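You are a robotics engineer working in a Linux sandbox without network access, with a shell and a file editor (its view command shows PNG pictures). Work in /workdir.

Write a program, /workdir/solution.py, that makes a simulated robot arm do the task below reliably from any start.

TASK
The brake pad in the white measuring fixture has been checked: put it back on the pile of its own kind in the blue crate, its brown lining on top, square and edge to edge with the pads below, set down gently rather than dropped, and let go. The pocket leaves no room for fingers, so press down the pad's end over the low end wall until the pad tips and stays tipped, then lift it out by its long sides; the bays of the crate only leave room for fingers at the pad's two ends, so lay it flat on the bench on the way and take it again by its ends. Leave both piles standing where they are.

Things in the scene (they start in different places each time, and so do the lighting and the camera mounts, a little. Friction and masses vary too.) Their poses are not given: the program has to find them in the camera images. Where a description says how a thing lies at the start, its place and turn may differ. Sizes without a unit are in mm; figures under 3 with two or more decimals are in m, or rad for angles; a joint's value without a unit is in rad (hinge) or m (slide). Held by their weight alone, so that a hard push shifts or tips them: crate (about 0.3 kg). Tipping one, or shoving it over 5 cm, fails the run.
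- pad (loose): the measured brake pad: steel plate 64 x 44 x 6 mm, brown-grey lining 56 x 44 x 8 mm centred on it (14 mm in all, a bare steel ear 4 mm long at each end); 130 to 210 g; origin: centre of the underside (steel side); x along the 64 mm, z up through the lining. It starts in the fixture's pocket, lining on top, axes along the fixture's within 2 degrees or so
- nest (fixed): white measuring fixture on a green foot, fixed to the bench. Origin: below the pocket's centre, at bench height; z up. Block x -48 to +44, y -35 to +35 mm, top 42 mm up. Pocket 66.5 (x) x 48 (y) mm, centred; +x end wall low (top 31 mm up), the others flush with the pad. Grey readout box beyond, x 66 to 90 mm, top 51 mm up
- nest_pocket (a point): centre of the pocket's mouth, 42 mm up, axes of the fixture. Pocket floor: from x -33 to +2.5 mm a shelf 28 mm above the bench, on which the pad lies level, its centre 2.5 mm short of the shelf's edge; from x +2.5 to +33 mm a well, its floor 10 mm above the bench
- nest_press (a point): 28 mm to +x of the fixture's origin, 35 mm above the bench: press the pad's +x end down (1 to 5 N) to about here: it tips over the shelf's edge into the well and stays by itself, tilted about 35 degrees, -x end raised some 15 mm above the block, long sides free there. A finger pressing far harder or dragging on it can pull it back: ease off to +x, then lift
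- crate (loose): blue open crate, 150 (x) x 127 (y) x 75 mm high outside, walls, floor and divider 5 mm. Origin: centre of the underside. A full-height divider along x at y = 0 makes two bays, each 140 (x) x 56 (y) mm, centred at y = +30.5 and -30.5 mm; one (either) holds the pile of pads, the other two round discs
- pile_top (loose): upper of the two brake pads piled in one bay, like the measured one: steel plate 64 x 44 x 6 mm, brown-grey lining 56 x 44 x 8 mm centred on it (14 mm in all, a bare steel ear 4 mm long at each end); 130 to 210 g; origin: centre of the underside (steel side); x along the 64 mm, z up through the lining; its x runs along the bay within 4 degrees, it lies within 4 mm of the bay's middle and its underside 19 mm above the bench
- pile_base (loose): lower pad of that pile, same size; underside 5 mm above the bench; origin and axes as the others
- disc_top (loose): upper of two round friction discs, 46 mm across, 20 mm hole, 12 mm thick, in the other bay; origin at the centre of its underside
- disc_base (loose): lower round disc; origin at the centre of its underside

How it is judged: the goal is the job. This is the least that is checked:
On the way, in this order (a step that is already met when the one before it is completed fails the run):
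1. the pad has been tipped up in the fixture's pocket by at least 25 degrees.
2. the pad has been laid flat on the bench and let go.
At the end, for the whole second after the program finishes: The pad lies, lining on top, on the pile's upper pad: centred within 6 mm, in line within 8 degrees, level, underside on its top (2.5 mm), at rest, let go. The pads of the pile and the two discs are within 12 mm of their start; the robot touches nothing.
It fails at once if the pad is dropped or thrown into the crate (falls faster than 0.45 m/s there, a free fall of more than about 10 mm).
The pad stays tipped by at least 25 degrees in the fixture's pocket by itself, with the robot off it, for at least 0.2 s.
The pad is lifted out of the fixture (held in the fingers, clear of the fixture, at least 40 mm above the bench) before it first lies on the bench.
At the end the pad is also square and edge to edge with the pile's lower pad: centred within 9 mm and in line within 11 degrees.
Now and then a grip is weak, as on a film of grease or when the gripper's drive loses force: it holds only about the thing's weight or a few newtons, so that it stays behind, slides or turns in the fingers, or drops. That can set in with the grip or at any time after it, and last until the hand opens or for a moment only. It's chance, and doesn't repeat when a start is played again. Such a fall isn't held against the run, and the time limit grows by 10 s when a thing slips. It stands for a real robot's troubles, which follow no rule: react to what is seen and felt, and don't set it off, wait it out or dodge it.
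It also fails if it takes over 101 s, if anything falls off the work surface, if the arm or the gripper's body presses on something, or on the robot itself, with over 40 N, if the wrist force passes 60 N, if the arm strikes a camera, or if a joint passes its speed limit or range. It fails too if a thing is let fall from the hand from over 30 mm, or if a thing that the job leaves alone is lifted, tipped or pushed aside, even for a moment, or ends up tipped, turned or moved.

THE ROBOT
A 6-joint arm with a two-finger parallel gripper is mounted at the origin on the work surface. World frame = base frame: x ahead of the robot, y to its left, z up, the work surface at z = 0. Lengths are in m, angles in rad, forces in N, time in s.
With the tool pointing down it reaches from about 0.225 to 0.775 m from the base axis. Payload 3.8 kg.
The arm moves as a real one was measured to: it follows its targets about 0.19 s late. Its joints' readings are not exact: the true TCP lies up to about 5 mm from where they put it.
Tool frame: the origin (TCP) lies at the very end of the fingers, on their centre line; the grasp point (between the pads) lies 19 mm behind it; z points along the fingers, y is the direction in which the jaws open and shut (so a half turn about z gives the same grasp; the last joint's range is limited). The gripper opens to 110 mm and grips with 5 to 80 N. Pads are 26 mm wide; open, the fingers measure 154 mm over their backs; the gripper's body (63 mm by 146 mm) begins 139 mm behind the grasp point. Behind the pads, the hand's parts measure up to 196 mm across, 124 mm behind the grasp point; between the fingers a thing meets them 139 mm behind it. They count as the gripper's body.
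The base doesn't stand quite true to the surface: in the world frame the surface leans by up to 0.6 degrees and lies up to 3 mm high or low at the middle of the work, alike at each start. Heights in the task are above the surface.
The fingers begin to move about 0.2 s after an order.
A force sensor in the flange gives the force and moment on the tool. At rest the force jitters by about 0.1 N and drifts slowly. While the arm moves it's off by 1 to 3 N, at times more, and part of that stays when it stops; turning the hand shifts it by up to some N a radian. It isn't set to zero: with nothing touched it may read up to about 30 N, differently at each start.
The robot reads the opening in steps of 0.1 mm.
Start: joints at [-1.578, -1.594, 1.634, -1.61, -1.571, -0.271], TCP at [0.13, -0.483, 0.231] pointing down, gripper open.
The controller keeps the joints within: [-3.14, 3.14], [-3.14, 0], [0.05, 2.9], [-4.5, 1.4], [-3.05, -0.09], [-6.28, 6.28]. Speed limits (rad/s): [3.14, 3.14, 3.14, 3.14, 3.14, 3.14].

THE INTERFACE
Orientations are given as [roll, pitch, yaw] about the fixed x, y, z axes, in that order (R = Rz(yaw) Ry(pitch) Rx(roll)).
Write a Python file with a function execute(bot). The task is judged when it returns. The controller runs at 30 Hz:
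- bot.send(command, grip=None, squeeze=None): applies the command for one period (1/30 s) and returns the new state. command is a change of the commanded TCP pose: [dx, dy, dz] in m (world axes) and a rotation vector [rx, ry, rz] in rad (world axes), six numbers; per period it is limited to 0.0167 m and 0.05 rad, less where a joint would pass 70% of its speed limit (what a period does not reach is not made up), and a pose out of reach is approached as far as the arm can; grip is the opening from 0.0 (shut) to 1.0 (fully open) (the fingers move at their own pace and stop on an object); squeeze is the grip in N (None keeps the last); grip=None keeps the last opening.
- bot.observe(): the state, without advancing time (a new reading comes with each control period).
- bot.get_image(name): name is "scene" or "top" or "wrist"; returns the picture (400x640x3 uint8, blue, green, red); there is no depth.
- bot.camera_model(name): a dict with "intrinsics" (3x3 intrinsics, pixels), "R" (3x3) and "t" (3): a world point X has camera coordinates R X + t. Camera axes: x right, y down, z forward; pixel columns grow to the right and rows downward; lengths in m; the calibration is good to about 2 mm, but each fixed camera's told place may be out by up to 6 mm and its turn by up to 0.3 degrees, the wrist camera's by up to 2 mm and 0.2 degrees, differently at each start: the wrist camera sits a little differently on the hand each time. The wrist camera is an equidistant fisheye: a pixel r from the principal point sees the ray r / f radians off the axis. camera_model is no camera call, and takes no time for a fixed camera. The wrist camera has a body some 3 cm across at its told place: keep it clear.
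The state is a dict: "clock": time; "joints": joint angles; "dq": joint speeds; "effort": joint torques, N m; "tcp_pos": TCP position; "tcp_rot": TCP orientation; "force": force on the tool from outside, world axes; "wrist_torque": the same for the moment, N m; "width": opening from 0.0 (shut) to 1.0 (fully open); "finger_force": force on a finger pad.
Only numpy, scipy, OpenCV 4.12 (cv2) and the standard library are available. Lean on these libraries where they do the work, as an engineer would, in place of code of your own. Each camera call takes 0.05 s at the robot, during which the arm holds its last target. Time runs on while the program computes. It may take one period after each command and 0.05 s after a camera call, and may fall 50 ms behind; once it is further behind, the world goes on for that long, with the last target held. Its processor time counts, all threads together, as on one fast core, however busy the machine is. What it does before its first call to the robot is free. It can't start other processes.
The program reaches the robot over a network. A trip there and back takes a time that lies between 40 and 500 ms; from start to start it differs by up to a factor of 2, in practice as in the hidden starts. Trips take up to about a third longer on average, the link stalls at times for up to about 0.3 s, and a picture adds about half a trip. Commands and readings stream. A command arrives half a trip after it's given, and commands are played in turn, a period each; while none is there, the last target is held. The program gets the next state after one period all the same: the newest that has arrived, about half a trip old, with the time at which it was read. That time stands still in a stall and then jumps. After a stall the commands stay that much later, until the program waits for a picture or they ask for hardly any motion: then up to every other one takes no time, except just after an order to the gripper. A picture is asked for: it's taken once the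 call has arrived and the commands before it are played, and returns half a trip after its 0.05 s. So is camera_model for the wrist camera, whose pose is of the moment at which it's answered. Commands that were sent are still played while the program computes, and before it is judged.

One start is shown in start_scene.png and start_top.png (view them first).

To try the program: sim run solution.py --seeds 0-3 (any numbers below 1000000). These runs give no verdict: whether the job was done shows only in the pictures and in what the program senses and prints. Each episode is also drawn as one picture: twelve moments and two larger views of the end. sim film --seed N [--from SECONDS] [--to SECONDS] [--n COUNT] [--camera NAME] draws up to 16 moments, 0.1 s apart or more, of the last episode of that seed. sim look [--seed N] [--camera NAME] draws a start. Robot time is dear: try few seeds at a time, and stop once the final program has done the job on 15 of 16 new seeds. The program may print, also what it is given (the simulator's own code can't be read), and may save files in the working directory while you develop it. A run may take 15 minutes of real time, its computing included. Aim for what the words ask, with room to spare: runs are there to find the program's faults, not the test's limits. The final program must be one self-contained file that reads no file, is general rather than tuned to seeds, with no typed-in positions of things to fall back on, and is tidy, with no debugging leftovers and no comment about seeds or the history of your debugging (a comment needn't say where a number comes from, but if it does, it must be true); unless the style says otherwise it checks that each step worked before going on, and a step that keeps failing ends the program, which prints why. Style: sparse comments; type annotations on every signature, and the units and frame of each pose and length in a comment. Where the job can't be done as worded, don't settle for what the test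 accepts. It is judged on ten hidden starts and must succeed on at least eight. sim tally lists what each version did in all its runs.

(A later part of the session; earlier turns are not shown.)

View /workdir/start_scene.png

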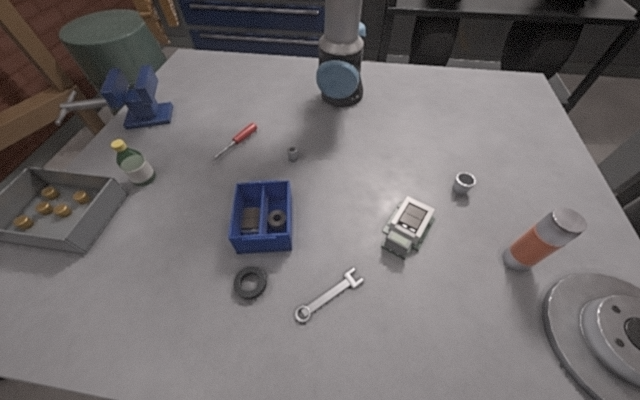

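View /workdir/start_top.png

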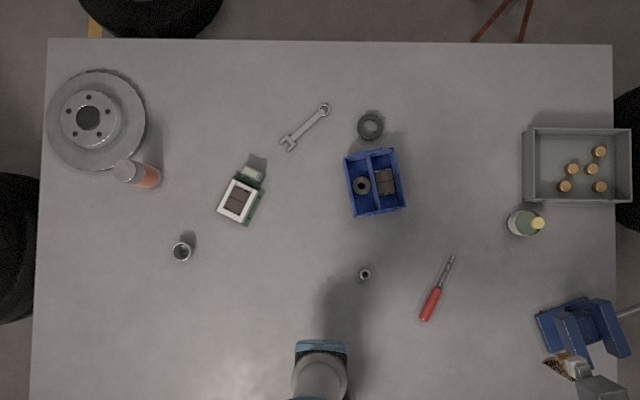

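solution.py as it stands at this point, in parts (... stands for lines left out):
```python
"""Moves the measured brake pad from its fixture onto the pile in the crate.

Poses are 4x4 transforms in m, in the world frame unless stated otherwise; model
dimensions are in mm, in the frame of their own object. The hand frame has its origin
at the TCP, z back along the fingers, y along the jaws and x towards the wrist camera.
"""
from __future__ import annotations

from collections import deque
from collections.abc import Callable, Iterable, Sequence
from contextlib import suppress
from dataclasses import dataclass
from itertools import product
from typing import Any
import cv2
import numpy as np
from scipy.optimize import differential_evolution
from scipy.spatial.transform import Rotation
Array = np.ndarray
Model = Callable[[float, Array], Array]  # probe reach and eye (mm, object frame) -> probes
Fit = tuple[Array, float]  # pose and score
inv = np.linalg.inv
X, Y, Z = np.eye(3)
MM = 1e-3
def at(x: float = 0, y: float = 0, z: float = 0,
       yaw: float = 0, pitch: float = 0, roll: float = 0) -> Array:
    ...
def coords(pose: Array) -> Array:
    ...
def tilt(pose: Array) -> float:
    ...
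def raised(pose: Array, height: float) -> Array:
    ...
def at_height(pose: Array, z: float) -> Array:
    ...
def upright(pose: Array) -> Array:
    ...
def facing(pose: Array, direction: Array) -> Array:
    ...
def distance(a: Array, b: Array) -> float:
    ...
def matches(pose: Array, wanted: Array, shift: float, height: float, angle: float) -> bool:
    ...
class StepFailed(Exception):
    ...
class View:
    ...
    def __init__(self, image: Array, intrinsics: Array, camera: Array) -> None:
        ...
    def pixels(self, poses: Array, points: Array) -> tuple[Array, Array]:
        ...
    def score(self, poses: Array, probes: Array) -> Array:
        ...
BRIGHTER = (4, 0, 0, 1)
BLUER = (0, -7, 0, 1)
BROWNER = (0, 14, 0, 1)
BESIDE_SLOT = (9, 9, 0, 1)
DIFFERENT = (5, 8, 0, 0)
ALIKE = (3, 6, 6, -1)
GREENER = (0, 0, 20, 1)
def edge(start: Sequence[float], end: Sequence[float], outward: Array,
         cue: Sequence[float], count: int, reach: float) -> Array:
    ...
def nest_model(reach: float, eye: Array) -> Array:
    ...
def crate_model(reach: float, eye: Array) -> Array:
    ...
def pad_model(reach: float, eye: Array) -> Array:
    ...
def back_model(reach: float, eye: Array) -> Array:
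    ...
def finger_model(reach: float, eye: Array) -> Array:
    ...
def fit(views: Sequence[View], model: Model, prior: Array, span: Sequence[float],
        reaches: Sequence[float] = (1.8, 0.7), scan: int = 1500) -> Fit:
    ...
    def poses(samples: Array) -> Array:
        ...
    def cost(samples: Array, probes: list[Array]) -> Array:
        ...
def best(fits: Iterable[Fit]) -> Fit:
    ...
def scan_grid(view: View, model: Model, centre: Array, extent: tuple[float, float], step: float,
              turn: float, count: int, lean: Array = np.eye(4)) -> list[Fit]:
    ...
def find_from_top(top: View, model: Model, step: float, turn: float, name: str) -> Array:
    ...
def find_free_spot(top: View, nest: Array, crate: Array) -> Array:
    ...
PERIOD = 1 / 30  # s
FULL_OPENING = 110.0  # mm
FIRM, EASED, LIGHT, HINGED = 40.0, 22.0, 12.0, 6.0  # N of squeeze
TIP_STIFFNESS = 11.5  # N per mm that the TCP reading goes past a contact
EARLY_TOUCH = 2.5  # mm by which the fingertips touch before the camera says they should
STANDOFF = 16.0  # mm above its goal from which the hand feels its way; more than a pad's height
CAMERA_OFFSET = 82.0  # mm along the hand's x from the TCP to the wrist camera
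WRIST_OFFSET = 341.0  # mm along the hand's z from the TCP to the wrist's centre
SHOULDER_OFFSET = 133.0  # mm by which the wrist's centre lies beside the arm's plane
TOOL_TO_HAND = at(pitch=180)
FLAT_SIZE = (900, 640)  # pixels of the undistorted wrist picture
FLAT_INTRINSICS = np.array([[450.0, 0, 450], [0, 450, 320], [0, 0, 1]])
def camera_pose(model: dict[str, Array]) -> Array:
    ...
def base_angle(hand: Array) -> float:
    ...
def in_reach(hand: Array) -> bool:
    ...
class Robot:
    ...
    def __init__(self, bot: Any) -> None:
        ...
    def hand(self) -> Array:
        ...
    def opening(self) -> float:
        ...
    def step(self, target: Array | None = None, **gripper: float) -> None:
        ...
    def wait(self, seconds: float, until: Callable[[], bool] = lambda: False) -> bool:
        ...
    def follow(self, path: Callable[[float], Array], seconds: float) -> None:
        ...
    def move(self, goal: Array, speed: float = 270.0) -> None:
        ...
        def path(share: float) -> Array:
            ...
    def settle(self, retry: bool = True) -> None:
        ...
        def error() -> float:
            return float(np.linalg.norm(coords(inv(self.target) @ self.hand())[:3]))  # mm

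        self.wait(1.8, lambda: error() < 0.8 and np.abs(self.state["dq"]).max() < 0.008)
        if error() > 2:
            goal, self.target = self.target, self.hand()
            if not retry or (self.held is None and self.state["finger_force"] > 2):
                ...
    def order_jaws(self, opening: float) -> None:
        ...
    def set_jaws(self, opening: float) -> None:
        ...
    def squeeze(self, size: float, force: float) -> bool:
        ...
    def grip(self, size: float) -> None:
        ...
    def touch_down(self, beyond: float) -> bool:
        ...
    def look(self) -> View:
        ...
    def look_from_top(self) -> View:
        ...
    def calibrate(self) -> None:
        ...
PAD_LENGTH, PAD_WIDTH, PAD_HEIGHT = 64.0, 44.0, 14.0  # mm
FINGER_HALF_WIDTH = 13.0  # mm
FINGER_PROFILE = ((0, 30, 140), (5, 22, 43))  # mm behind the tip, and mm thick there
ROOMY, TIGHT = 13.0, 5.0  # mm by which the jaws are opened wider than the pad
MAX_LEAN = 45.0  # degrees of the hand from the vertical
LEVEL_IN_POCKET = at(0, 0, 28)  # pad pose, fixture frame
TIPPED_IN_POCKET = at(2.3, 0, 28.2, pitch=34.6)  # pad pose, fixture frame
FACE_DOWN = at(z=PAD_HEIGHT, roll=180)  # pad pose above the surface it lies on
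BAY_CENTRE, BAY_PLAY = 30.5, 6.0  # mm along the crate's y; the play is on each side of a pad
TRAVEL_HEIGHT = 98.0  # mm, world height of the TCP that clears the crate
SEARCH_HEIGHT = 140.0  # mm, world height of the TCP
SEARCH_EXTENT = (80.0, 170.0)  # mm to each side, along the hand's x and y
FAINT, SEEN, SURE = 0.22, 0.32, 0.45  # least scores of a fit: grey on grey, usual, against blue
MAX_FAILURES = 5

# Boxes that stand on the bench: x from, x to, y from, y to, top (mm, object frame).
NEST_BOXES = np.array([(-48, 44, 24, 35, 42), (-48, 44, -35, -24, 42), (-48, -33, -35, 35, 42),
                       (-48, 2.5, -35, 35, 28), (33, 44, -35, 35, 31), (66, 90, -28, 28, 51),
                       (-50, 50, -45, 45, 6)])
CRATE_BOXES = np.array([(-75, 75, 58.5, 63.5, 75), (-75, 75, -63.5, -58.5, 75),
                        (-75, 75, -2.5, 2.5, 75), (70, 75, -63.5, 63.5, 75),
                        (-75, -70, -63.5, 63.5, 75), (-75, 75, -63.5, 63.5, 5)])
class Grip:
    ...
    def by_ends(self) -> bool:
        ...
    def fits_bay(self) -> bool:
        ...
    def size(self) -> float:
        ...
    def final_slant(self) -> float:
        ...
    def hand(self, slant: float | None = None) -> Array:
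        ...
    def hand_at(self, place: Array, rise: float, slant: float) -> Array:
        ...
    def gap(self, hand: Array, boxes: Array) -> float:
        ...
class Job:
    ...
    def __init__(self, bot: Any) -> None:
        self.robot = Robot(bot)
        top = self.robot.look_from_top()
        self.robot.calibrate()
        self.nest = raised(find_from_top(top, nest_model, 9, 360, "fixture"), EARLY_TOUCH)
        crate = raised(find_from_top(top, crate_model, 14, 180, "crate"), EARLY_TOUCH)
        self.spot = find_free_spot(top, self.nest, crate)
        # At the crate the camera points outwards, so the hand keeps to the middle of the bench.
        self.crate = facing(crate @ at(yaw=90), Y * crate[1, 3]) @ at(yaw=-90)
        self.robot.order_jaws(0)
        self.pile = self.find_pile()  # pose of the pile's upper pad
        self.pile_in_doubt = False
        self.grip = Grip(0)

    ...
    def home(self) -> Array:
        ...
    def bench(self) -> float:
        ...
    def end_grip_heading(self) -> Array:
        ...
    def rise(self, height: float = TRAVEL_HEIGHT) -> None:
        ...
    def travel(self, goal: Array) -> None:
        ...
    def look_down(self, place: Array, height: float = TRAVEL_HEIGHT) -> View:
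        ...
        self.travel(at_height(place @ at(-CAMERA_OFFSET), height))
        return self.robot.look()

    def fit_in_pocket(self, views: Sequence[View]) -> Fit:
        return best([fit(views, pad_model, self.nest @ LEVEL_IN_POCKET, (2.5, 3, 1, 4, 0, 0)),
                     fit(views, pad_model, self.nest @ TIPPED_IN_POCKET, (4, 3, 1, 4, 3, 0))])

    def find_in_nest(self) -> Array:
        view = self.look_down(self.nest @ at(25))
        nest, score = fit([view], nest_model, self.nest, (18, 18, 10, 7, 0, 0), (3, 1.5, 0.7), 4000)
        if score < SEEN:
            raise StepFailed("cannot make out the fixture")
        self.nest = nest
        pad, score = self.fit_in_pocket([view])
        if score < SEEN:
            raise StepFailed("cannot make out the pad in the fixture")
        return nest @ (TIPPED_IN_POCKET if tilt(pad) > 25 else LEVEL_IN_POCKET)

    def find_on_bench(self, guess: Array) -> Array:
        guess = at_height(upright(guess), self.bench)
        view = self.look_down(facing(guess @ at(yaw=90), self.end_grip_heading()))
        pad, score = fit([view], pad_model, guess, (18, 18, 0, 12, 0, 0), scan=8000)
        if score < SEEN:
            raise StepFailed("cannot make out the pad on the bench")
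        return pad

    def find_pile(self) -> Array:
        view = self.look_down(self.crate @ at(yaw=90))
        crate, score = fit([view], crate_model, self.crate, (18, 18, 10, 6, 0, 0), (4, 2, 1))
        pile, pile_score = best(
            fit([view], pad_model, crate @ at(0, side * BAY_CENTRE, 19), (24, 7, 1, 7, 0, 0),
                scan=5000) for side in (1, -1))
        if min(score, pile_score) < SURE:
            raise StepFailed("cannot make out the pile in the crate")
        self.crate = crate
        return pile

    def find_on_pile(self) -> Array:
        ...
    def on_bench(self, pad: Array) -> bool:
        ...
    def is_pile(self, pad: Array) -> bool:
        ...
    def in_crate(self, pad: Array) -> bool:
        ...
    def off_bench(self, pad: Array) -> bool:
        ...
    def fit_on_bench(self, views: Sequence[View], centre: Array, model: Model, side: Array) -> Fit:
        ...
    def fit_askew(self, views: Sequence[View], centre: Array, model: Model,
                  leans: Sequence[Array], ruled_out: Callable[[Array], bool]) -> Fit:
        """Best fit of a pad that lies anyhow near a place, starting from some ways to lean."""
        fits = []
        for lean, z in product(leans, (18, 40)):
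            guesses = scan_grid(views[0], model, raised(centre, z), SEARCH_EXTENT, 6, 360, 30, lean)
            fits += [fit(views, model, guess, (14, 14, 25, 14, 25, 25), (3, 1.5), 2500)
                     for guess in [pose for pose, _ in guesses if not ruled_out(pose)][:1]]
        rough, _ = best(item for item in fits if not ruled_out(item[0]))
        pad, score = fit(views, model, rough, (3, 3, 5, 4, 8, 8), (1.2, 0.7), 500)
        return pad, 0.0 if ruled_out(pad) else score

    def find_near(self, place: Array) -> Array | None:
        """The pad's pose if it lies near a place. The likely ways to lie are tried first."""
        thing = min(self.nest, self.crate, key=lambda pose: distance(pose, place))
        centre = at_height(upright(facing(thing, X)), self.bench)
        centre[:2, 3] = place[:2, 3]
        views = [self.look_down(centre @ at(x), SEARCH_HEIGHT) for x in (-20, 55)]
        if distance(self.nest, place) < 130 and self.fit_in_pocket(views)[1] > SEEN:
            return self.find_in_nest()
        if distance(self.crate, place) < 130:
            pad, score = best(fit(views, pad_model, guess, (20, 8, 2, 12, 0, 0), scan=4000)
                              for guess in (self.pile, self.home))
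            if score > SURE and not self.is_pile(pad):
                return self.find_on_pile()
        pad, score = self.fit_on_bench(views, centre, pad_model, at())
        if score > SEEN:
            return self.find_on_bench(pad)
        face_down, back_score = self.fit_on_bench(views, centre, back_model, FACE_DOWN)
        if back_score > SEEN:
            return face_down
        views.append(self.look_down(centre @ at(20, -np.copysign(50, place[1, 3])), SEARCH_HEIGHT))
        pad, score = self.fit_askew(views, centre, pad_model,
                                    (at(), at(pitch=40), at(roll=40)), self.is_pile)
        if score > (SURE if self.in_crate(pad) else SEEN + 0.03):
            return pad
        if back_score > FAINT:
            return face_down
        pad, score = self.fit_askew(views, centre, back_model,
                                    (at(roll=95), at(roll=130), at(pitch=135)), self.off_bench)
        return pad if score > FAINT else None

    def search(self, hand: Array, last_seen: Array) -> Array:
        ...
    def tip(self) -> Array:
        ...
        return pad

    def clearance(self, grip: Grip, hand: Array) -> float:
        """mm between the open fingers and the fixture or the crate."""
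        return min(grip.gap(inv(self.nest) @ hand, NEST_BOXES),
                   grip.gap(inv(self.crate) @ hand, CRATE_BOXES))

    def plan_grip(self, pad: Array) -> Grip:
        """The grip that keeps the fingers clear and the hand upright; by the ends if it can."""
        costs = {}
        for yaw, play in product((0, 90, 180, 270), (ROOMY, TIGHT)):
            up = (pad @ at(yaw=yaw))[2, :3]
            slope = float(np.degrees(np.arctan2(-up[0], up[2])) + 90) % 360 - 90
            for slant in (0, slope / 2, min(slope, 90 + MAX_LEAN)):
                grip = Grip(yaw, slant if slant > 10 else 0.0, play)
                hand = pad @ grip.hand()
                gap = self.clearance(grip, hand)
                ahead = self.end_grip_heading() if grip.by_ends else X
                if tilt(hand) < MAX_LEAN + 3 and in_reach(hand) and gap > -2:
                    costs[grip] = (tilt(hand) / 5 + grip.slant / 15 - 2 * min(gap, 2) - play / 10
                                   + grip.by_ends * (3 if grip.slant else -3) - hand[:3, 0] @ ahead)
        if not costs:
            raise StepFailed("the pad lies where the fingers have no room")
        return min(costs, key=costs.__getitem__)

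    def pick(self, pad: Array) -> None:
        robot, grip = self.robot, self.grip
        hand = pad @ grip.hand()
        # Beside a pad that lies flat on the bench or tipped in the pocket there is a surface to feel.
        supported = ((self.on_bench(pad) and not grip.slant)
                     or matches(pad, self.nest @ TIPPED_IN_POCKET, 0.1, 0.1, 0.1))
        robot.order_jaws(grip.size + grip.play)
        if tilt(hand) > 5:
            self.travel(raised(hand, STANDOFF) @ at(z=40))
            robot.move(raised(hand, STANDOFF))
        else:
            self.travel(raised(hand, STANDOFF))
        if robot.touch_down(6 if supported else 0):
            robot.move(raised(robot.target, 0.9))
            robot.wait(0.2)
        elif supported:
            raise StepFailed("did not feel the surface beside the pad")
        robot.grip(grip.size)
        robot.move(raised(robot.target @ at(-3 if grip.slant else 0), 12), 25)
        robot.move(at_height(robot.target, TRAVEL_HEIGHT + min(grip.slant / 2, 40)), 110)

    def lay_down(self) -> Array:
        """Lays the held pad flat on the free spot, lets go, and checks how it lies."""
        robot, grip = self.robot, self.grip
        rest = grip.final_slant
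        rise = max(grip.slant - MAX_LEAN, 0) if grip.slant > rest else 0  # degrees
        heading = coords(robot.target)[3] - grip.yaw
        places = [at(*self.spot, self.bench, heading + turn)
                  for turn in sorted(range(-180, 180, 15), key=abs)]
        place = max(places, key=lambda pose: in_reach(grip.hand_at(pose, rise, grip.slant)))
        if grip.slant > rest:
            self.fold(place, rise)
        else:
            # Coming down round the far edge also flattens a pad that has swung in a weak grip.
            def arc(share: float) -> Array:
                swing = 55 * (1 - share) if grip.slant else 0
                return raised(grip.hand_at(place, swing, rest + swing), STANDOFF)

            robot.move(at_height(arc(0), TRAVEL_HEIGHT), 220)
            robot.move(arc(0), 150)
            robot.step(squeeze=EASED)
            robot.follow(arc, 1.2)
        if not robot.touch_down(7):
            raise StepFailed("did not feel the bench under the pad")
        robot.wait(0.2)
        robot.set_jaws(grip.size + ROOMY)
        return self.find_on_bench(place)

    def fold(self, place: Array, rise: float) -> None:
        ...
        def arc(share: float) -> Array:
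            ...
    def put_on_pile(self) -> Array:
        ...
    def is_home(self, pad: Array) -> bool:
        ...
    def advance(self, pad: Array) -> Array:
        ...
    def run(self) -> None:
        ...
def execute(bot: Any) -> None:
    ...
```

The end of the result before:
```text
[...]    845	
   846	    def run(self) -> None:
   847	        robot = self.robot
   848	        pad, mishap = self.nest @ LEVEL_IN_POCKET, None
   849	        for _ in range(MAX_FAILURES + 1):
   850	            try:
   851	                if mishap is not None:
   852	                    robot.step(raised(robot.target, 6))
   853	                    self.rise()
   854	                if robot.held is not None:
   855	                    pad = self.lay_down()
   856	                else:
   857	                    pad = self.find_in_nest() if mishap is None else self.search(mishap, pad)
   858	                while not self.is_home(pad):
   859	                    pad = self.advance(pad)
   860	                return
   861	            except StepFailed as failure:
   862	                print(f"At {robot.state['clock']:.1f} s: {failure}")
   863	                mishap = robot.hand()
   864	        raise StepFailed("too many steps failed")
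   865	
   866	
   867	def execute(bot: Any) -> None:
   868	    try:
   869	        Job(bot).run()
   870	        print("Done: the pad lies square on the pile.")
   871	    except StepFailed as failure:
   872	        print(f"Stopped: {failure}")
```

```bash
cd /workdir; python3 - <<'E'
s=open('solution.py').read()
def rep(a,b):
    global s
    assert s.count(a)==1,(s.count(a),a)
    s=s.replace(a,b)
rep('''Poses are 4x4 transforms in m, in the world frame unless stated otherwise; model
dimensions are in mm, in the frame of their own object. The hand frame has its origin
at the TCP, z back along the fingers, y along the jaws and x towards the wrist camera.
''','''Poses are 4x4 transforms in m, in the world frame unless stated otherwise. All other
lengths, the arguments of at() included, are in mm, and angles are in degrees; a model's
lengths are in its own object's frame. The hand frame has its origin at the TCP, z back
along the fingers, y along the jaws and x towards the wrist camera.
''')
rep('''if not retry or (self.held is None and self.state["finger_force"] > 2):''','''if not retry or self.state["finger_force"] > 2:''')
rep('''        place = max(places, key=lambda pose: in_reach(grip.hand_at(pose, rise, grip.slant)))
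''','''        place = next((pose for pose in places if self.has_room(
            grip, grip.hand_at(pose, rise, grip.slant), 8)), None)
        if place is None:
            raise StepFailed("no room to lay the pad down")
''')
rep('''    def plan_grip(''','''    def has_room(self, grip: Grip, hand: Array, margin: float) -> bool:
        """Whether a hand pose is in reach and leaves the fingers a margin in mm."""
        return tilt(hand) < MAX_LEAN + 3 and in_reach(hand) and self.clearance(grip, hand) > margin

    def plan_grip(''')
rep('''                gap = self.clearance(grip, hand)
                ahead = self.end_grip_heading() if grip.by_ends else X
                if tilt(hand) < MAX_LEAN + 3 and in_reach(hand) and gap > -2:
                    costs[grip] = (tilt(hand) / 5 + grip.slant / 15 - 2 * min(gap, 2) - play / 10
                                   + grip.by_ends * (3 if grip.slant else -3) - hand[:3, 0] @ ahead)
''','''                if self.has_room(grip, hand, -2):
                    ahead = self.end_grip_heading() if grip.by_ends else X
                    costs[grip] = (tilt(hand) / 5 + grip.slant / 15 - hand[:3, 0] @ ahead
                                   - 2 * min(self.clearance(grip, hand), 2) - play / 10
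                                   + grip.by_ends * (3 if grip.slant else -3))
''')
rep('''    def pick(self, pad: Array) -> None:
''','''    def pick(self, pad: Array) -> None:
        """Takes the pad with the planned grip and lifts it to the travel height."""
''')
rep("        # Beside a pad that lies flat on the bench or tipped in the pocket there is a surface to feel.\n","        # Flat on the bench or tipped in the pocket, the pad has a surface beside it to feel for.\n")
rep("SEEN + 0.03):","SEEN_ASKEW):")
rep("FAINT, SEEN, SURE = 0.22, 0.32, 0.45  # least scores of a fit: grey on grey, usual, against blue","# Least scores of a fit: grey on grey, as a rule, with all six freedoms, against the crate's blue.\nFAINT, SEEN, SEEN_ASKEW, SURE = 0.22, 0.32, 0.35, 0.45")
rep('''            fits += [fit(views, model, guess, (14, 14, 25, 14, 25, 25), (3, 1.5), 2500)
                     for guess in [pose for pose, _ in guesses if not ruled_out(pose)][:1]]
''','''            guess, _ = best(item for item in guesses if not ruled_out(item[0]))
            fits.append(fit(views, model, guess, (14, 14, 25, 14, 25, 25), (3, 1.5), 2500))
''')
rep("        self.spot = find_free_spot(top, self.nest, crate)\n","        self.spot = find_free_spot(top, self.nest, crate)  # mm, world x and y\n")
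rep("        self.pile_in_doubt = False\n","        self.pile_in_doubt = False  # set once the pad may have fallen against the crate\n")
rep("    def find_in_nest(self) -> Array:\n","    def find_in_nest(self) -> Array:\n        \"\"\"Measures the fixture's pose; returns the pad's, level or tipped in the pocket.\"\"\"\n")
rep("    def find_pile(self) -> Array:\n","    def find_pile(self) -> Array:\n        \"\"\"Measures the crate's pose; returns that of the pile's upper pad.\"\"\"\n")
open('solution.py','w').write(s)
E
sed -n 256,625p solution.py; awk 'length>100{print FILENAME": "FNR}' solution.py
```

```text

def find_from_top(top: View, model: Model, step: float, turn: float, name: str) -> Array:
    """Rough pose of a thing that stands anywhere in front of the arm."""
    pose, score = best(fit([top], model, guess, (16, 16, 0, 14, 0, 0), (5, 2.5), 600)
                       for guess, _ in scan_grid(top, model, at(510), (240, 480), step, turn, 4))
    if score < 0.25:
        raise StepFailed(f"cannot see the {name}")
    return pose


def find_free_spot(top: View, nest: Array, crate: Array) -> Array:
    """World x, y (mm) of bare bench on the way from the fixture to the crate."""
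    cell = 4  # mm
    x, y = np.mgrid[200:800:cell, -500:500:cell]
    u, v = top.pixels(np.eye(4)[None], np.c_[x.ravel(), y.ravel(), np.zeros(x.size)])
    plan = cv2.remap(top.features, u.reshape(x.shape), v.reshape(x.shape), cv2.INTER_LINEAR)
    relief = cv2.morphologyEx(plan, cv2.MORPH_GRADIENT, np.ones((3, 3), np.uint8))
    clearance = cell * cv2.distanceTransform(np.uint8(relief.max(axis=2) < 0.16), cv2.DIST_L2, 5)
    way = [np.hypot(x - coords(end)[0], y - coords(end)[1]) for end in (nest, crate)]
    cost = np.hypot(*way) + 8 * np.maximum(105 - clearance, 0)
    cost[(np.abs(np.hypot(x, y) - 510) > 140) | (np.abs(y) > 300) | (clearance < 60)] = np.inf
    if np.isinf(cost.min()):
        raise StepFailed("no free place on the bench")
    return np.array([x.flat[cost.argmin()], y.flat[cost.argmin()]], float)


PERIOD = 1 / 30  # s
FULL_OPENING = 110.0  # mm
FIRM, EASED, LIGHT, HINGED = 40.0, 22.0, 12.0, 6.0  # N of squeeze
TIP_STIFFNESS = 11.5  # N per mm that the TCP reading goes past a contact
EARLY_TOUCH = 2.5  # mm by which the fingertips touch before the camera says they should
STANDOFF = 16.0  # mm above its goal from which the hand feels its way; more than a pad's height
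CAMERA_OFFSET = 82.0  # mm along the hand's x from the TCP to the wrist camera
WRIST_OFFSET = 341.0  # mm along the hand's z from the TCP to the wrist's centre
SHOULDER_OFFSET = 133.0  # mm by which the wrist's centre lies beside the arm's plane
TOOL_TO_HAND = at(pitch=180)
FLAT_SIZE = (900, 640)  # pixels of the undistorted wrist picture
FLAT_INTRINSICS = np.array([[450.0, 0, 450], [0, 450, 320], [0, 0, 1]])


def camera_pose(model: dict[str, Array]) -> Array:
    """Camera pose in the world frame."""
    return inv(np.vstack([np.c_[model["R"], model["t"]], [0, 0, 0, 1]]))


def base_angle(hand: Array) -> float:
    """The first joint's angle in degrees for a hand pose."""
    x, y = coords(hand @ at(z=WRIST_OFFSET))[:2]
    return float(np.degrees(np.arctan2(y, x) - np.arcsin(min(SHOULDER_OFFSET / np.hypot(x, y), 1))))


def in_reach(hand: Array) -> bool:
    """Whether a leaning hand keeps the wrist off the base and over the middle of the bench."""
    x, y = coords(hand @ at(z=WRIST_OFFSET))[:2]
    return tilt(hand) < 15 or (330 < np.hypot(x, y) < 830 and abs(y) < 320)


class Robot:
    """Motion, touch and sight. Targets are poses of the hand frame in the world."""

    def __init__(self, bot: Any) -> None:
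        self.bot = bot
        self.state = bot.observe()
        self.target = self.hand()
        self.lifts: deque[float] = deque(maxlen=6)  # N, the latest upward forces
        self.held: float | None = None  # mm across the pad while it is in the fingers
        wrist = bot.camera_model("wrist")
        self.mount = inv(self.hand()) @ camera_pose(wrist)  # camera pose, hand frame
        self.maps = cv2.fisheye.initUndistortRectifyMap(
            np.array(wrist["intrinsics"]), np.zeros(4), np.eye(3), FLAT_INTRINSICS,
            FLAT_SIZE, cv2.CV_16SC2)

    def hand(self) -> Array:
        angles = np.degrees(self.state["tcp_rot"][::-1])
        return at(*np.array(self.state["tcp_pos"]) / MM, *angles) @ TOOL_TO_HAND

    def opening(self) -> float:
        """Distance between the fingers in mm."""
        return self.state["width"] * FULL_OPENING

    def step(self, target: Array | None = None, **gripper: float) -> None:
        target = self.target if target is None else target
        turn = Rotation.from_matrix(target[:3, :3] @ self.target[:3, :3].T).as_rotvec()
        self.state = self.bot.send(np.r_[target[:3, 3] - self.target[:3, 3], turn], **gripper)
        self.target = target
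        self.lifts.append(self.state["force"][2])
        if self.held is not None and self.opening() < self.held - 19:
            self.held = None
            raise StepFailed("the pad slipped out of the fingers")

    def wait(self, seconds: float, until: Callable[[], bool] = lambda: False) -> bool:
        """Holds still for a time, or until a condition is met; says whether it was."""
        for _ in range(round(seconds / PERIOD)):
            self.step()
            if until():
                return True
        return False

    def follow(self, path: Callable[[float], Array], seconds: float) -> None:
        """Eases along a path of poses, whose argument runs from 0 to 1."""
        for phase in np.linspace(0, np.pi, int(seconds / PERIOD) + 2)[1:]:
            self.step(path((1 - np.cos(phase)) / 2))

    def move(self, goal: Array, speed: float = 270.0) -> None:
        """Straight move at a mean speed of at most so many mm/s, within the joints' limits."""
        start = coords(self.target)
        change = coords(goal) - start
        # Of the two ways round, take the shorter unless it winds up the last joint.
        twist = np.degrees(self.state["joints"][5]) + base_angle(goal) - base_angle(self.target)
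        change[3] = min(change[3] + np.array([-360, 0, 360]),
                        key=lambda turn: abs(turn) + 2.5 * max(abs(twist - turn) - 180, 0))

        def path(share: float) -> Array:
            return at(*(start + share * change))

        base_rate = 8 * np.diff([base_angle(path(share)) for share in np.linspace(0, 1, 9)])
        joint_travel = np.abs([base_rate, base_rate - change[3]]).max()  # degrees
        length = np.linalg.norm(change[:3])
        self.follow(path, max(length / speed, np.sqrt(length / 350), joint_travel / 65,
                              np.linalg.norm(change[3:]) / 50))

    def settle(self, retry: bool = True) -> None:
        """Waits until the arm rests at its target; makes up once for motion that was lost."""
        def error() -> float:
            return float(np.linalg.norm(coords(inv(self.target) @ self.hand())[:3]))  # mm

        self.wait(1.8, lambda: error() < 0.8 and np.abs(self.state["dq"]).max() < 0.008)
        if error() > 2:
            goal, self.target = self.target, self.hand()
            if not retry or self.state["finger_force"] > 2:
                raise StepFailed("the arm did not reach its target")
            self.move(goal, 30)
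            self.settle(False)

    def order_jaws(self, opening: float) -> None:
        """Starts the fingers towards an opening in mm."""
        self.held = None
        self.step(grip=opening / FULL_OPENING, squeeze=LIGHT)

    def set_jaws(self, opening: float) -> None:
        self.order_jaws(opening)
        if not self.wait(2.0, lambda: abs(self.opening() - opening) < 1.5):
            raise StepFailed("the fingers did not reach their opening")

    def squeeze(self, size: float, force: float) -> bool:
        """Closes on a thing of a size in mm; says whether the force in N builds up."""
        self.step(grip=(size - 26) / FULL_OPENING, squeeze=force)
        pressing = self.wait(1.3, lambda: self.state["finger_force"] > 0.85 * force)
        self.wait(0.1)
        return pressing

    def grip(self, size: float) -> None:
        """Closes lightly, and firmly if both fingers meet a thing of the size in mm."""
        opening, force = self.opening(), np.array(self.state["force"])
        if (self.squeeze(size, LIGHT) and -5.5 < self.opening() - size < 3
                and np.linalg.norm(self.state["force"] - force) < 14 and self.squeeze(size, FIRM)):
            self.held = size
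            return
        failure = f"bad grip: {self.opening():.1f} mm at {self.state['finger_force']:.0f} N"
        self.set_jaws(opening)
        raise StepFailed(failure)

    def touch_down(self, beyond: float) -> bool:
        """Creeps down by STANDOFF + beyond mm; on a contact, ends just touching and says so."""
        self.settle()
        self.wait(0.15)
        rest = np.median(self.lifts)
        expected = coords(self.target)[2] - STANDOFF
        spare = round(0.6 / PERIOD)
        while spare:
            push = (self.lifts[-1] + self.lifts[-2]) / 2 - rest
            if push > 6 or (self.held is None and self.state["finger_force"] > 1.2):
                self.step(at_height(self.target, coords(self.hand())[2] + push / TIP_STIFFNESS))
                return True
            gap = coords(self.target)[2] - expected
            if gap > -beyond:
                speed = 1.2 if push > 2.5 else np.interp(gap, (1.5, 6), (2.4, 9.0))  # mm/s
                self.step(raised(self.target, -speed * PERIOD))
            else:
                self.step()
                spare -= 1
        return False

    def look(self) -> View:
        self.settle()
        image = self.bot.get_image("wrist")
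        self.state = self.bot.observe()
        flat = cv2.remap(image, *self.maps, cv2.INTER_CUBIC, borderMode=cv2.BORDER_REPLICATE)
        return View(flat, FLAT_INTRINSICS, self.hand() @ self.mount)

    def look_from_top(self) -> View:
        model = self.bot.camera_model("top")
        return View(self.bot.get_image("top"), np.array(model["intrinsics"]), camera_pose(model))

    def calibrate(self) -> None:
        """Shifts the wrist camera's told place so that the fingertips appear where they are."""
        seen, score = fit([self.look()], finger_model, self.hand(), (5, 4, 7, 0, 0, 0))
        if score > 0.3:
            shift = (inv(self.hand()) @ seen)[:3, 3]
            sight = self.mount[:3, 3] / np.linalg.norm(self.mount[:3, 3])
            self.mount[:3, 3] -= shift - sight * (shift @ sight)
        self.mount = raised(self.mount, EARLY_TOUCH)


PAD_LENGTH, PAD_WIDTH, PAD_HEIGHT = 64.0, 44.0, 14.0  # mm
FINGER_HALF_WIDTH = 13.0  # mm
FINGER_PROFILE = ((0, 30, 140), (5, 22, 43))  # mm behind the tip, and mm thick there
ROOMY, TIGHT = 13.0, 5.0  # mm by which the jaws are opened wider than the pad
MAX_LEAN = 45.0  # degrees of the hand from the vertical
LEVEL_IN_POCKET = at(0, 0, 28)  # pad pose, fixture frame
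TIPPED_IN_POCKET = at(2.3, 0, 28.2, pitch=34.6)  # pad pose, fixture frame
FACE_DOWN = at(z=PAD_HEIGHT, roll=180)  # pad pose above the surface it lies on
BAY_CENTRE, BAY_PLAY = 30.5, 6.0  # mm along the crate's y; the play is on each side of a pad
TRAVEL_HEIGHT = 98.0  # mm, world height of the TCP that clears the crate
SEARCH_HEIGHT = 140.0  # mm, world height of the TCP
SEARCH_EXTENT = (80.0, 170.0)  # mm to each side, along the hand's x and y
# Least scores of a fit: grey on grey, as a rule, with all six freedoms, against the crate's blue.
FAINT, SEEN, SEEN_ASKEW, SURE = 0.22, 0.32, 0.35, 0.45
MAX_FAILURES = 5

# Boxes that stand on the bench: x from, x to, y from, y to, top (mm, object frame).
NEST_BOXES = np.array([(-48, 44, 24, 35, 42), (-48, 44, -35, -24, 42), (-48, -33, -35, 35, 42),
                       (-48, 2.5, -35, 35, 28), (33, 44, -35, 35, 31), (66, 90, -28, 28, 51),
                       (-50, 50, -45, 45, 6)])
CRATE_BOXES = np.array([(-75, 75, 58.5, 63.5, 75), (-75, 75, -63.5, -58.5, 75),
                        (-75, 75, -2.5, 2.5, 75), (70, 75, -63.5, 63.5, 75),
                        (-75, -70, -63.5, 63.5, 75), (-75, 75, -63.5, 63.5, 5)])


@dataclass(frozen=True)
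class Grip:
    """A way to hold the pad."""

    yaw: float  # degrees about the pad's z: 90 or 270 by the ends, 0 or 180 by the long sides
    slant: float = 0.0  # degrees between the fingers and the pad's z, about the jaws' axis
    play: float = ROOMY  # mm

    @property
    def by_ends(self) -> bool:
        return self.yaw % 180 != 0

    @property
    def fits_bay(self) -> bool:
        return self.by_ends and not self.slant

    @property
    def size(self) -> float:
        """mm between the gripped faces."""
        return PAD_LENGTH if self.by_ends else PAD_WIDTH

    @property
    def final_slant(self) -> float:
        """The slant in degrees at which no finger reaches far below the pad's underside."""
        return 0.0 if self.by_ends or self.slant > 100 else min(self.slant, 36.0)

    def hand(self, slant: float | None = None) -> Array:
        """Hand pose in the pad's frame; with a slant, once the pad has turned to it in the grip."""
        if not self.slant:
            return at(z=1, yaw=self.yaw)
        # The middle of the contact: x and z in mm, in the turned pad's frame and in the hand's.
        if self.slant > 100:
            on_pad, on_finger = ((-12, 3) if self.by_ends else (-19, 5)), (8, 5)
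        else:
            on_pad, on_finger = ((-15, 3), (0, 5)) if self.by_ends else ((-18.6, 10.6), (-5, 4.5))
        pivot = at(yaw=self.yaw) @ at(on_pad[0], 0, on_pad[1])
        turned = at(pitch=-(self.slant if slant is None else slant))
        return pivot @ turned @ at(-on_finger[0], 0, -on_finger[1])

    def hand_at(self, place: Array, rise: float, slant: float) -> Array:
        """Hand pose for a pad hinged up by rise degrees from a place, about its far edge."""
        hinge = at(yaw=self.yaw) @ at((PAD_WIDTH if self.by_ends else PAD_LENGTH) / 2)
        return place @ hinge @ at(pitch=rise) @ inv(hinge) @ self.hand(slant)

    def gap(self, hand: Array, boxes: Array) -> float:
        """Least mm between boxes and the open fingers, for a hand pose in the boxes' frame."""
        x, z, back, side = np.array(list(product(
            np.linspace(-1, 1, 7), np.arange(0, 141, 10), np.linspace(0, 1, 5), (-1, 1)))).T
        y = side * (self.size / 2 + back * (self.play / 2 + np.interp(z, *FINGER_PROFILE)))
        points = hand[:3, :3] @ [x * FINGER_HALF_WIDTH, y, z] + hand[:3, 3:] / MM
        px, py, pz = points[..., None]
        x0, x1, y0, y1, top = boxes.T
        return float(np.max([x0 - px, px - x1, y0 - py, py - y1, pz - top], axis=0).min())


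class Job:
    """The task as a loop: see where the pad is, then do the step that this calls for."""

    def __init__(self, bot: Any) -> None:
        self.robot = Robot(bot)
        top = self.robot.look_from_top()
        self.robot.calibrate()
        self.nest = raised(find_from_top(top, nest_model, 9, 360, "fixture"), EARLY_TOUCH)
        crate = raised(find_from_top(top, crate_model, 14, 180, "crate"), EARLY_TOUCH)
        self.spot = find_free_spot(top, self.nest, crate)  # mm, world x and y
        # At the crate the camera points outwards, so the hand keeps to the middle of the bench.
        self.crate = facing(crate @ at(yaw=90), Y * crate[1, 3]) @ at(yaw=-90)
        self.robot.order_jaws(0)
        self.pile = self.find_pile()  # pose of the pile's upper pad
        self.pile_in_doubt = False  # set once the pad may have fallen against the crate
        self.grip = Grip(0)

    @property
    def home(self) -> Array:
        """Where the pad belongs."""
        return raised(self.pile, PAD_HEIGHT)

    @property
    def bench(self) -> float:
        """World height of the bench in mm."""
        return float(coords(self.nest)[2] + coords(self.crate)[2]) / 2

    def end_grip_heading(self) -> Array:
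        """World direction for the hand's x that makes for little turning on the way to the bay."""
        return 0.6 * self.crate[:3, 1] + 0.4 * self.robot.target[:3, 0]

    def rise(self, height: float = TRAVEL_HEIGHT) -> None:
        """Goes straight up to at least a world height in mm."""
        self.robot.move(at_height(self.robot.target, max(coords(self.robot.target)[2], height)))

    def travel(self, goal: Array) -> None:
        """Goes up, across and down to a hand pose."""
        self.rise(max(coords(goal)[2], TRAVEL_HEIGHT))
        self.robot.move(at_height(goal, coords(self.robot.target)[2]))
        self.robot.move(goal)

    def look_down(self, place: Array, height: float = TRAVEL_HEIGHT) -> View:
        """Picture from straight above a level pose, with the TCP at a world height in mm."""
        self.travel(at_height(place @ at(-CAMERA_OFFSET), height))
        return self.robot.look()

    def fit_in_pocket(self, views: Sequence[View]) -> Fit:
        return best([fit(views, pad_model, self.nest @ LEVEL_IN_POCKET, (2.5, 3, 1, 4, 0, 0)),
                     fit(views, pad_model, self.nest @ TIPPED_IN_POCKET, (4, 3, 1, 4, 3, 0))])

    def find_in_nest(self) -> Array:
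        """Measures the fixture's pose; returns the pad's, level or tipped in the pocket."""
        view = self.look_down(self.nest @ at(25))
        nest, score = fit([view], nest_model, self.nest, (18, 18, 10, 7, 0, 0), (3, 1.5, 0.7), 4000)
        if score < SEEN:
            raise StepFailed("cannot make out the fixture")
        self.nest = nest
        pad, score = self.fit_in_pocket([view])
        if score < SEEN:
            raise StepFailed("cannot make out the pad in the fixture")
        return nest @ (TIPPED_IN_POCKET if tilt(pad) > 25 else LEVEL_IN_POCKET)

    def find_on_bench(self, guess: Array) -> Array:
        guess = at_height(upright(guess), self.bench)
        view = self.look_down(facing(guess @ at(yaw=90), self.end_grip_heading()))
        pad, score = fit([view], pad_model, guess, (18, 18, 0, 12, 0, 0), scan=8000)
        if score < SEEN:
            raise StepFailed("cannot make out the pad on the bench")
        return pad

    def find_pile(self) -> Array:
        """Measures the crate's pose; returns that of the pile's upper pad."""
        view = self.look_down(self.crate @ at(yaw=90))
        crate, score = fit([view], crate_model, self.crate, (18, 18, 10, 6, 0, 0), (4, 2, 1))
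        pile, pile_score = best(
            fit([view], pad_model, crate @ at(0, side * BAY_CENTRE, 19), (24, 7, 1, 7, 0, 0),
                scan=5000) for side in (1, -1))
        if min(score, pile_score) < SURE:
            raise StepFailed("cannot make out the pile in the crate")
        self.crate = crate
        return pile

    def find_on_pile(self) -> Array:
        view = self.look_down(self.crate @ at(yaw=90))
        pad, score = fit([view], pad_model, self.home, (20, 8, 1, 12, 0, 0), scan=6000)
        if score < SURE:
```

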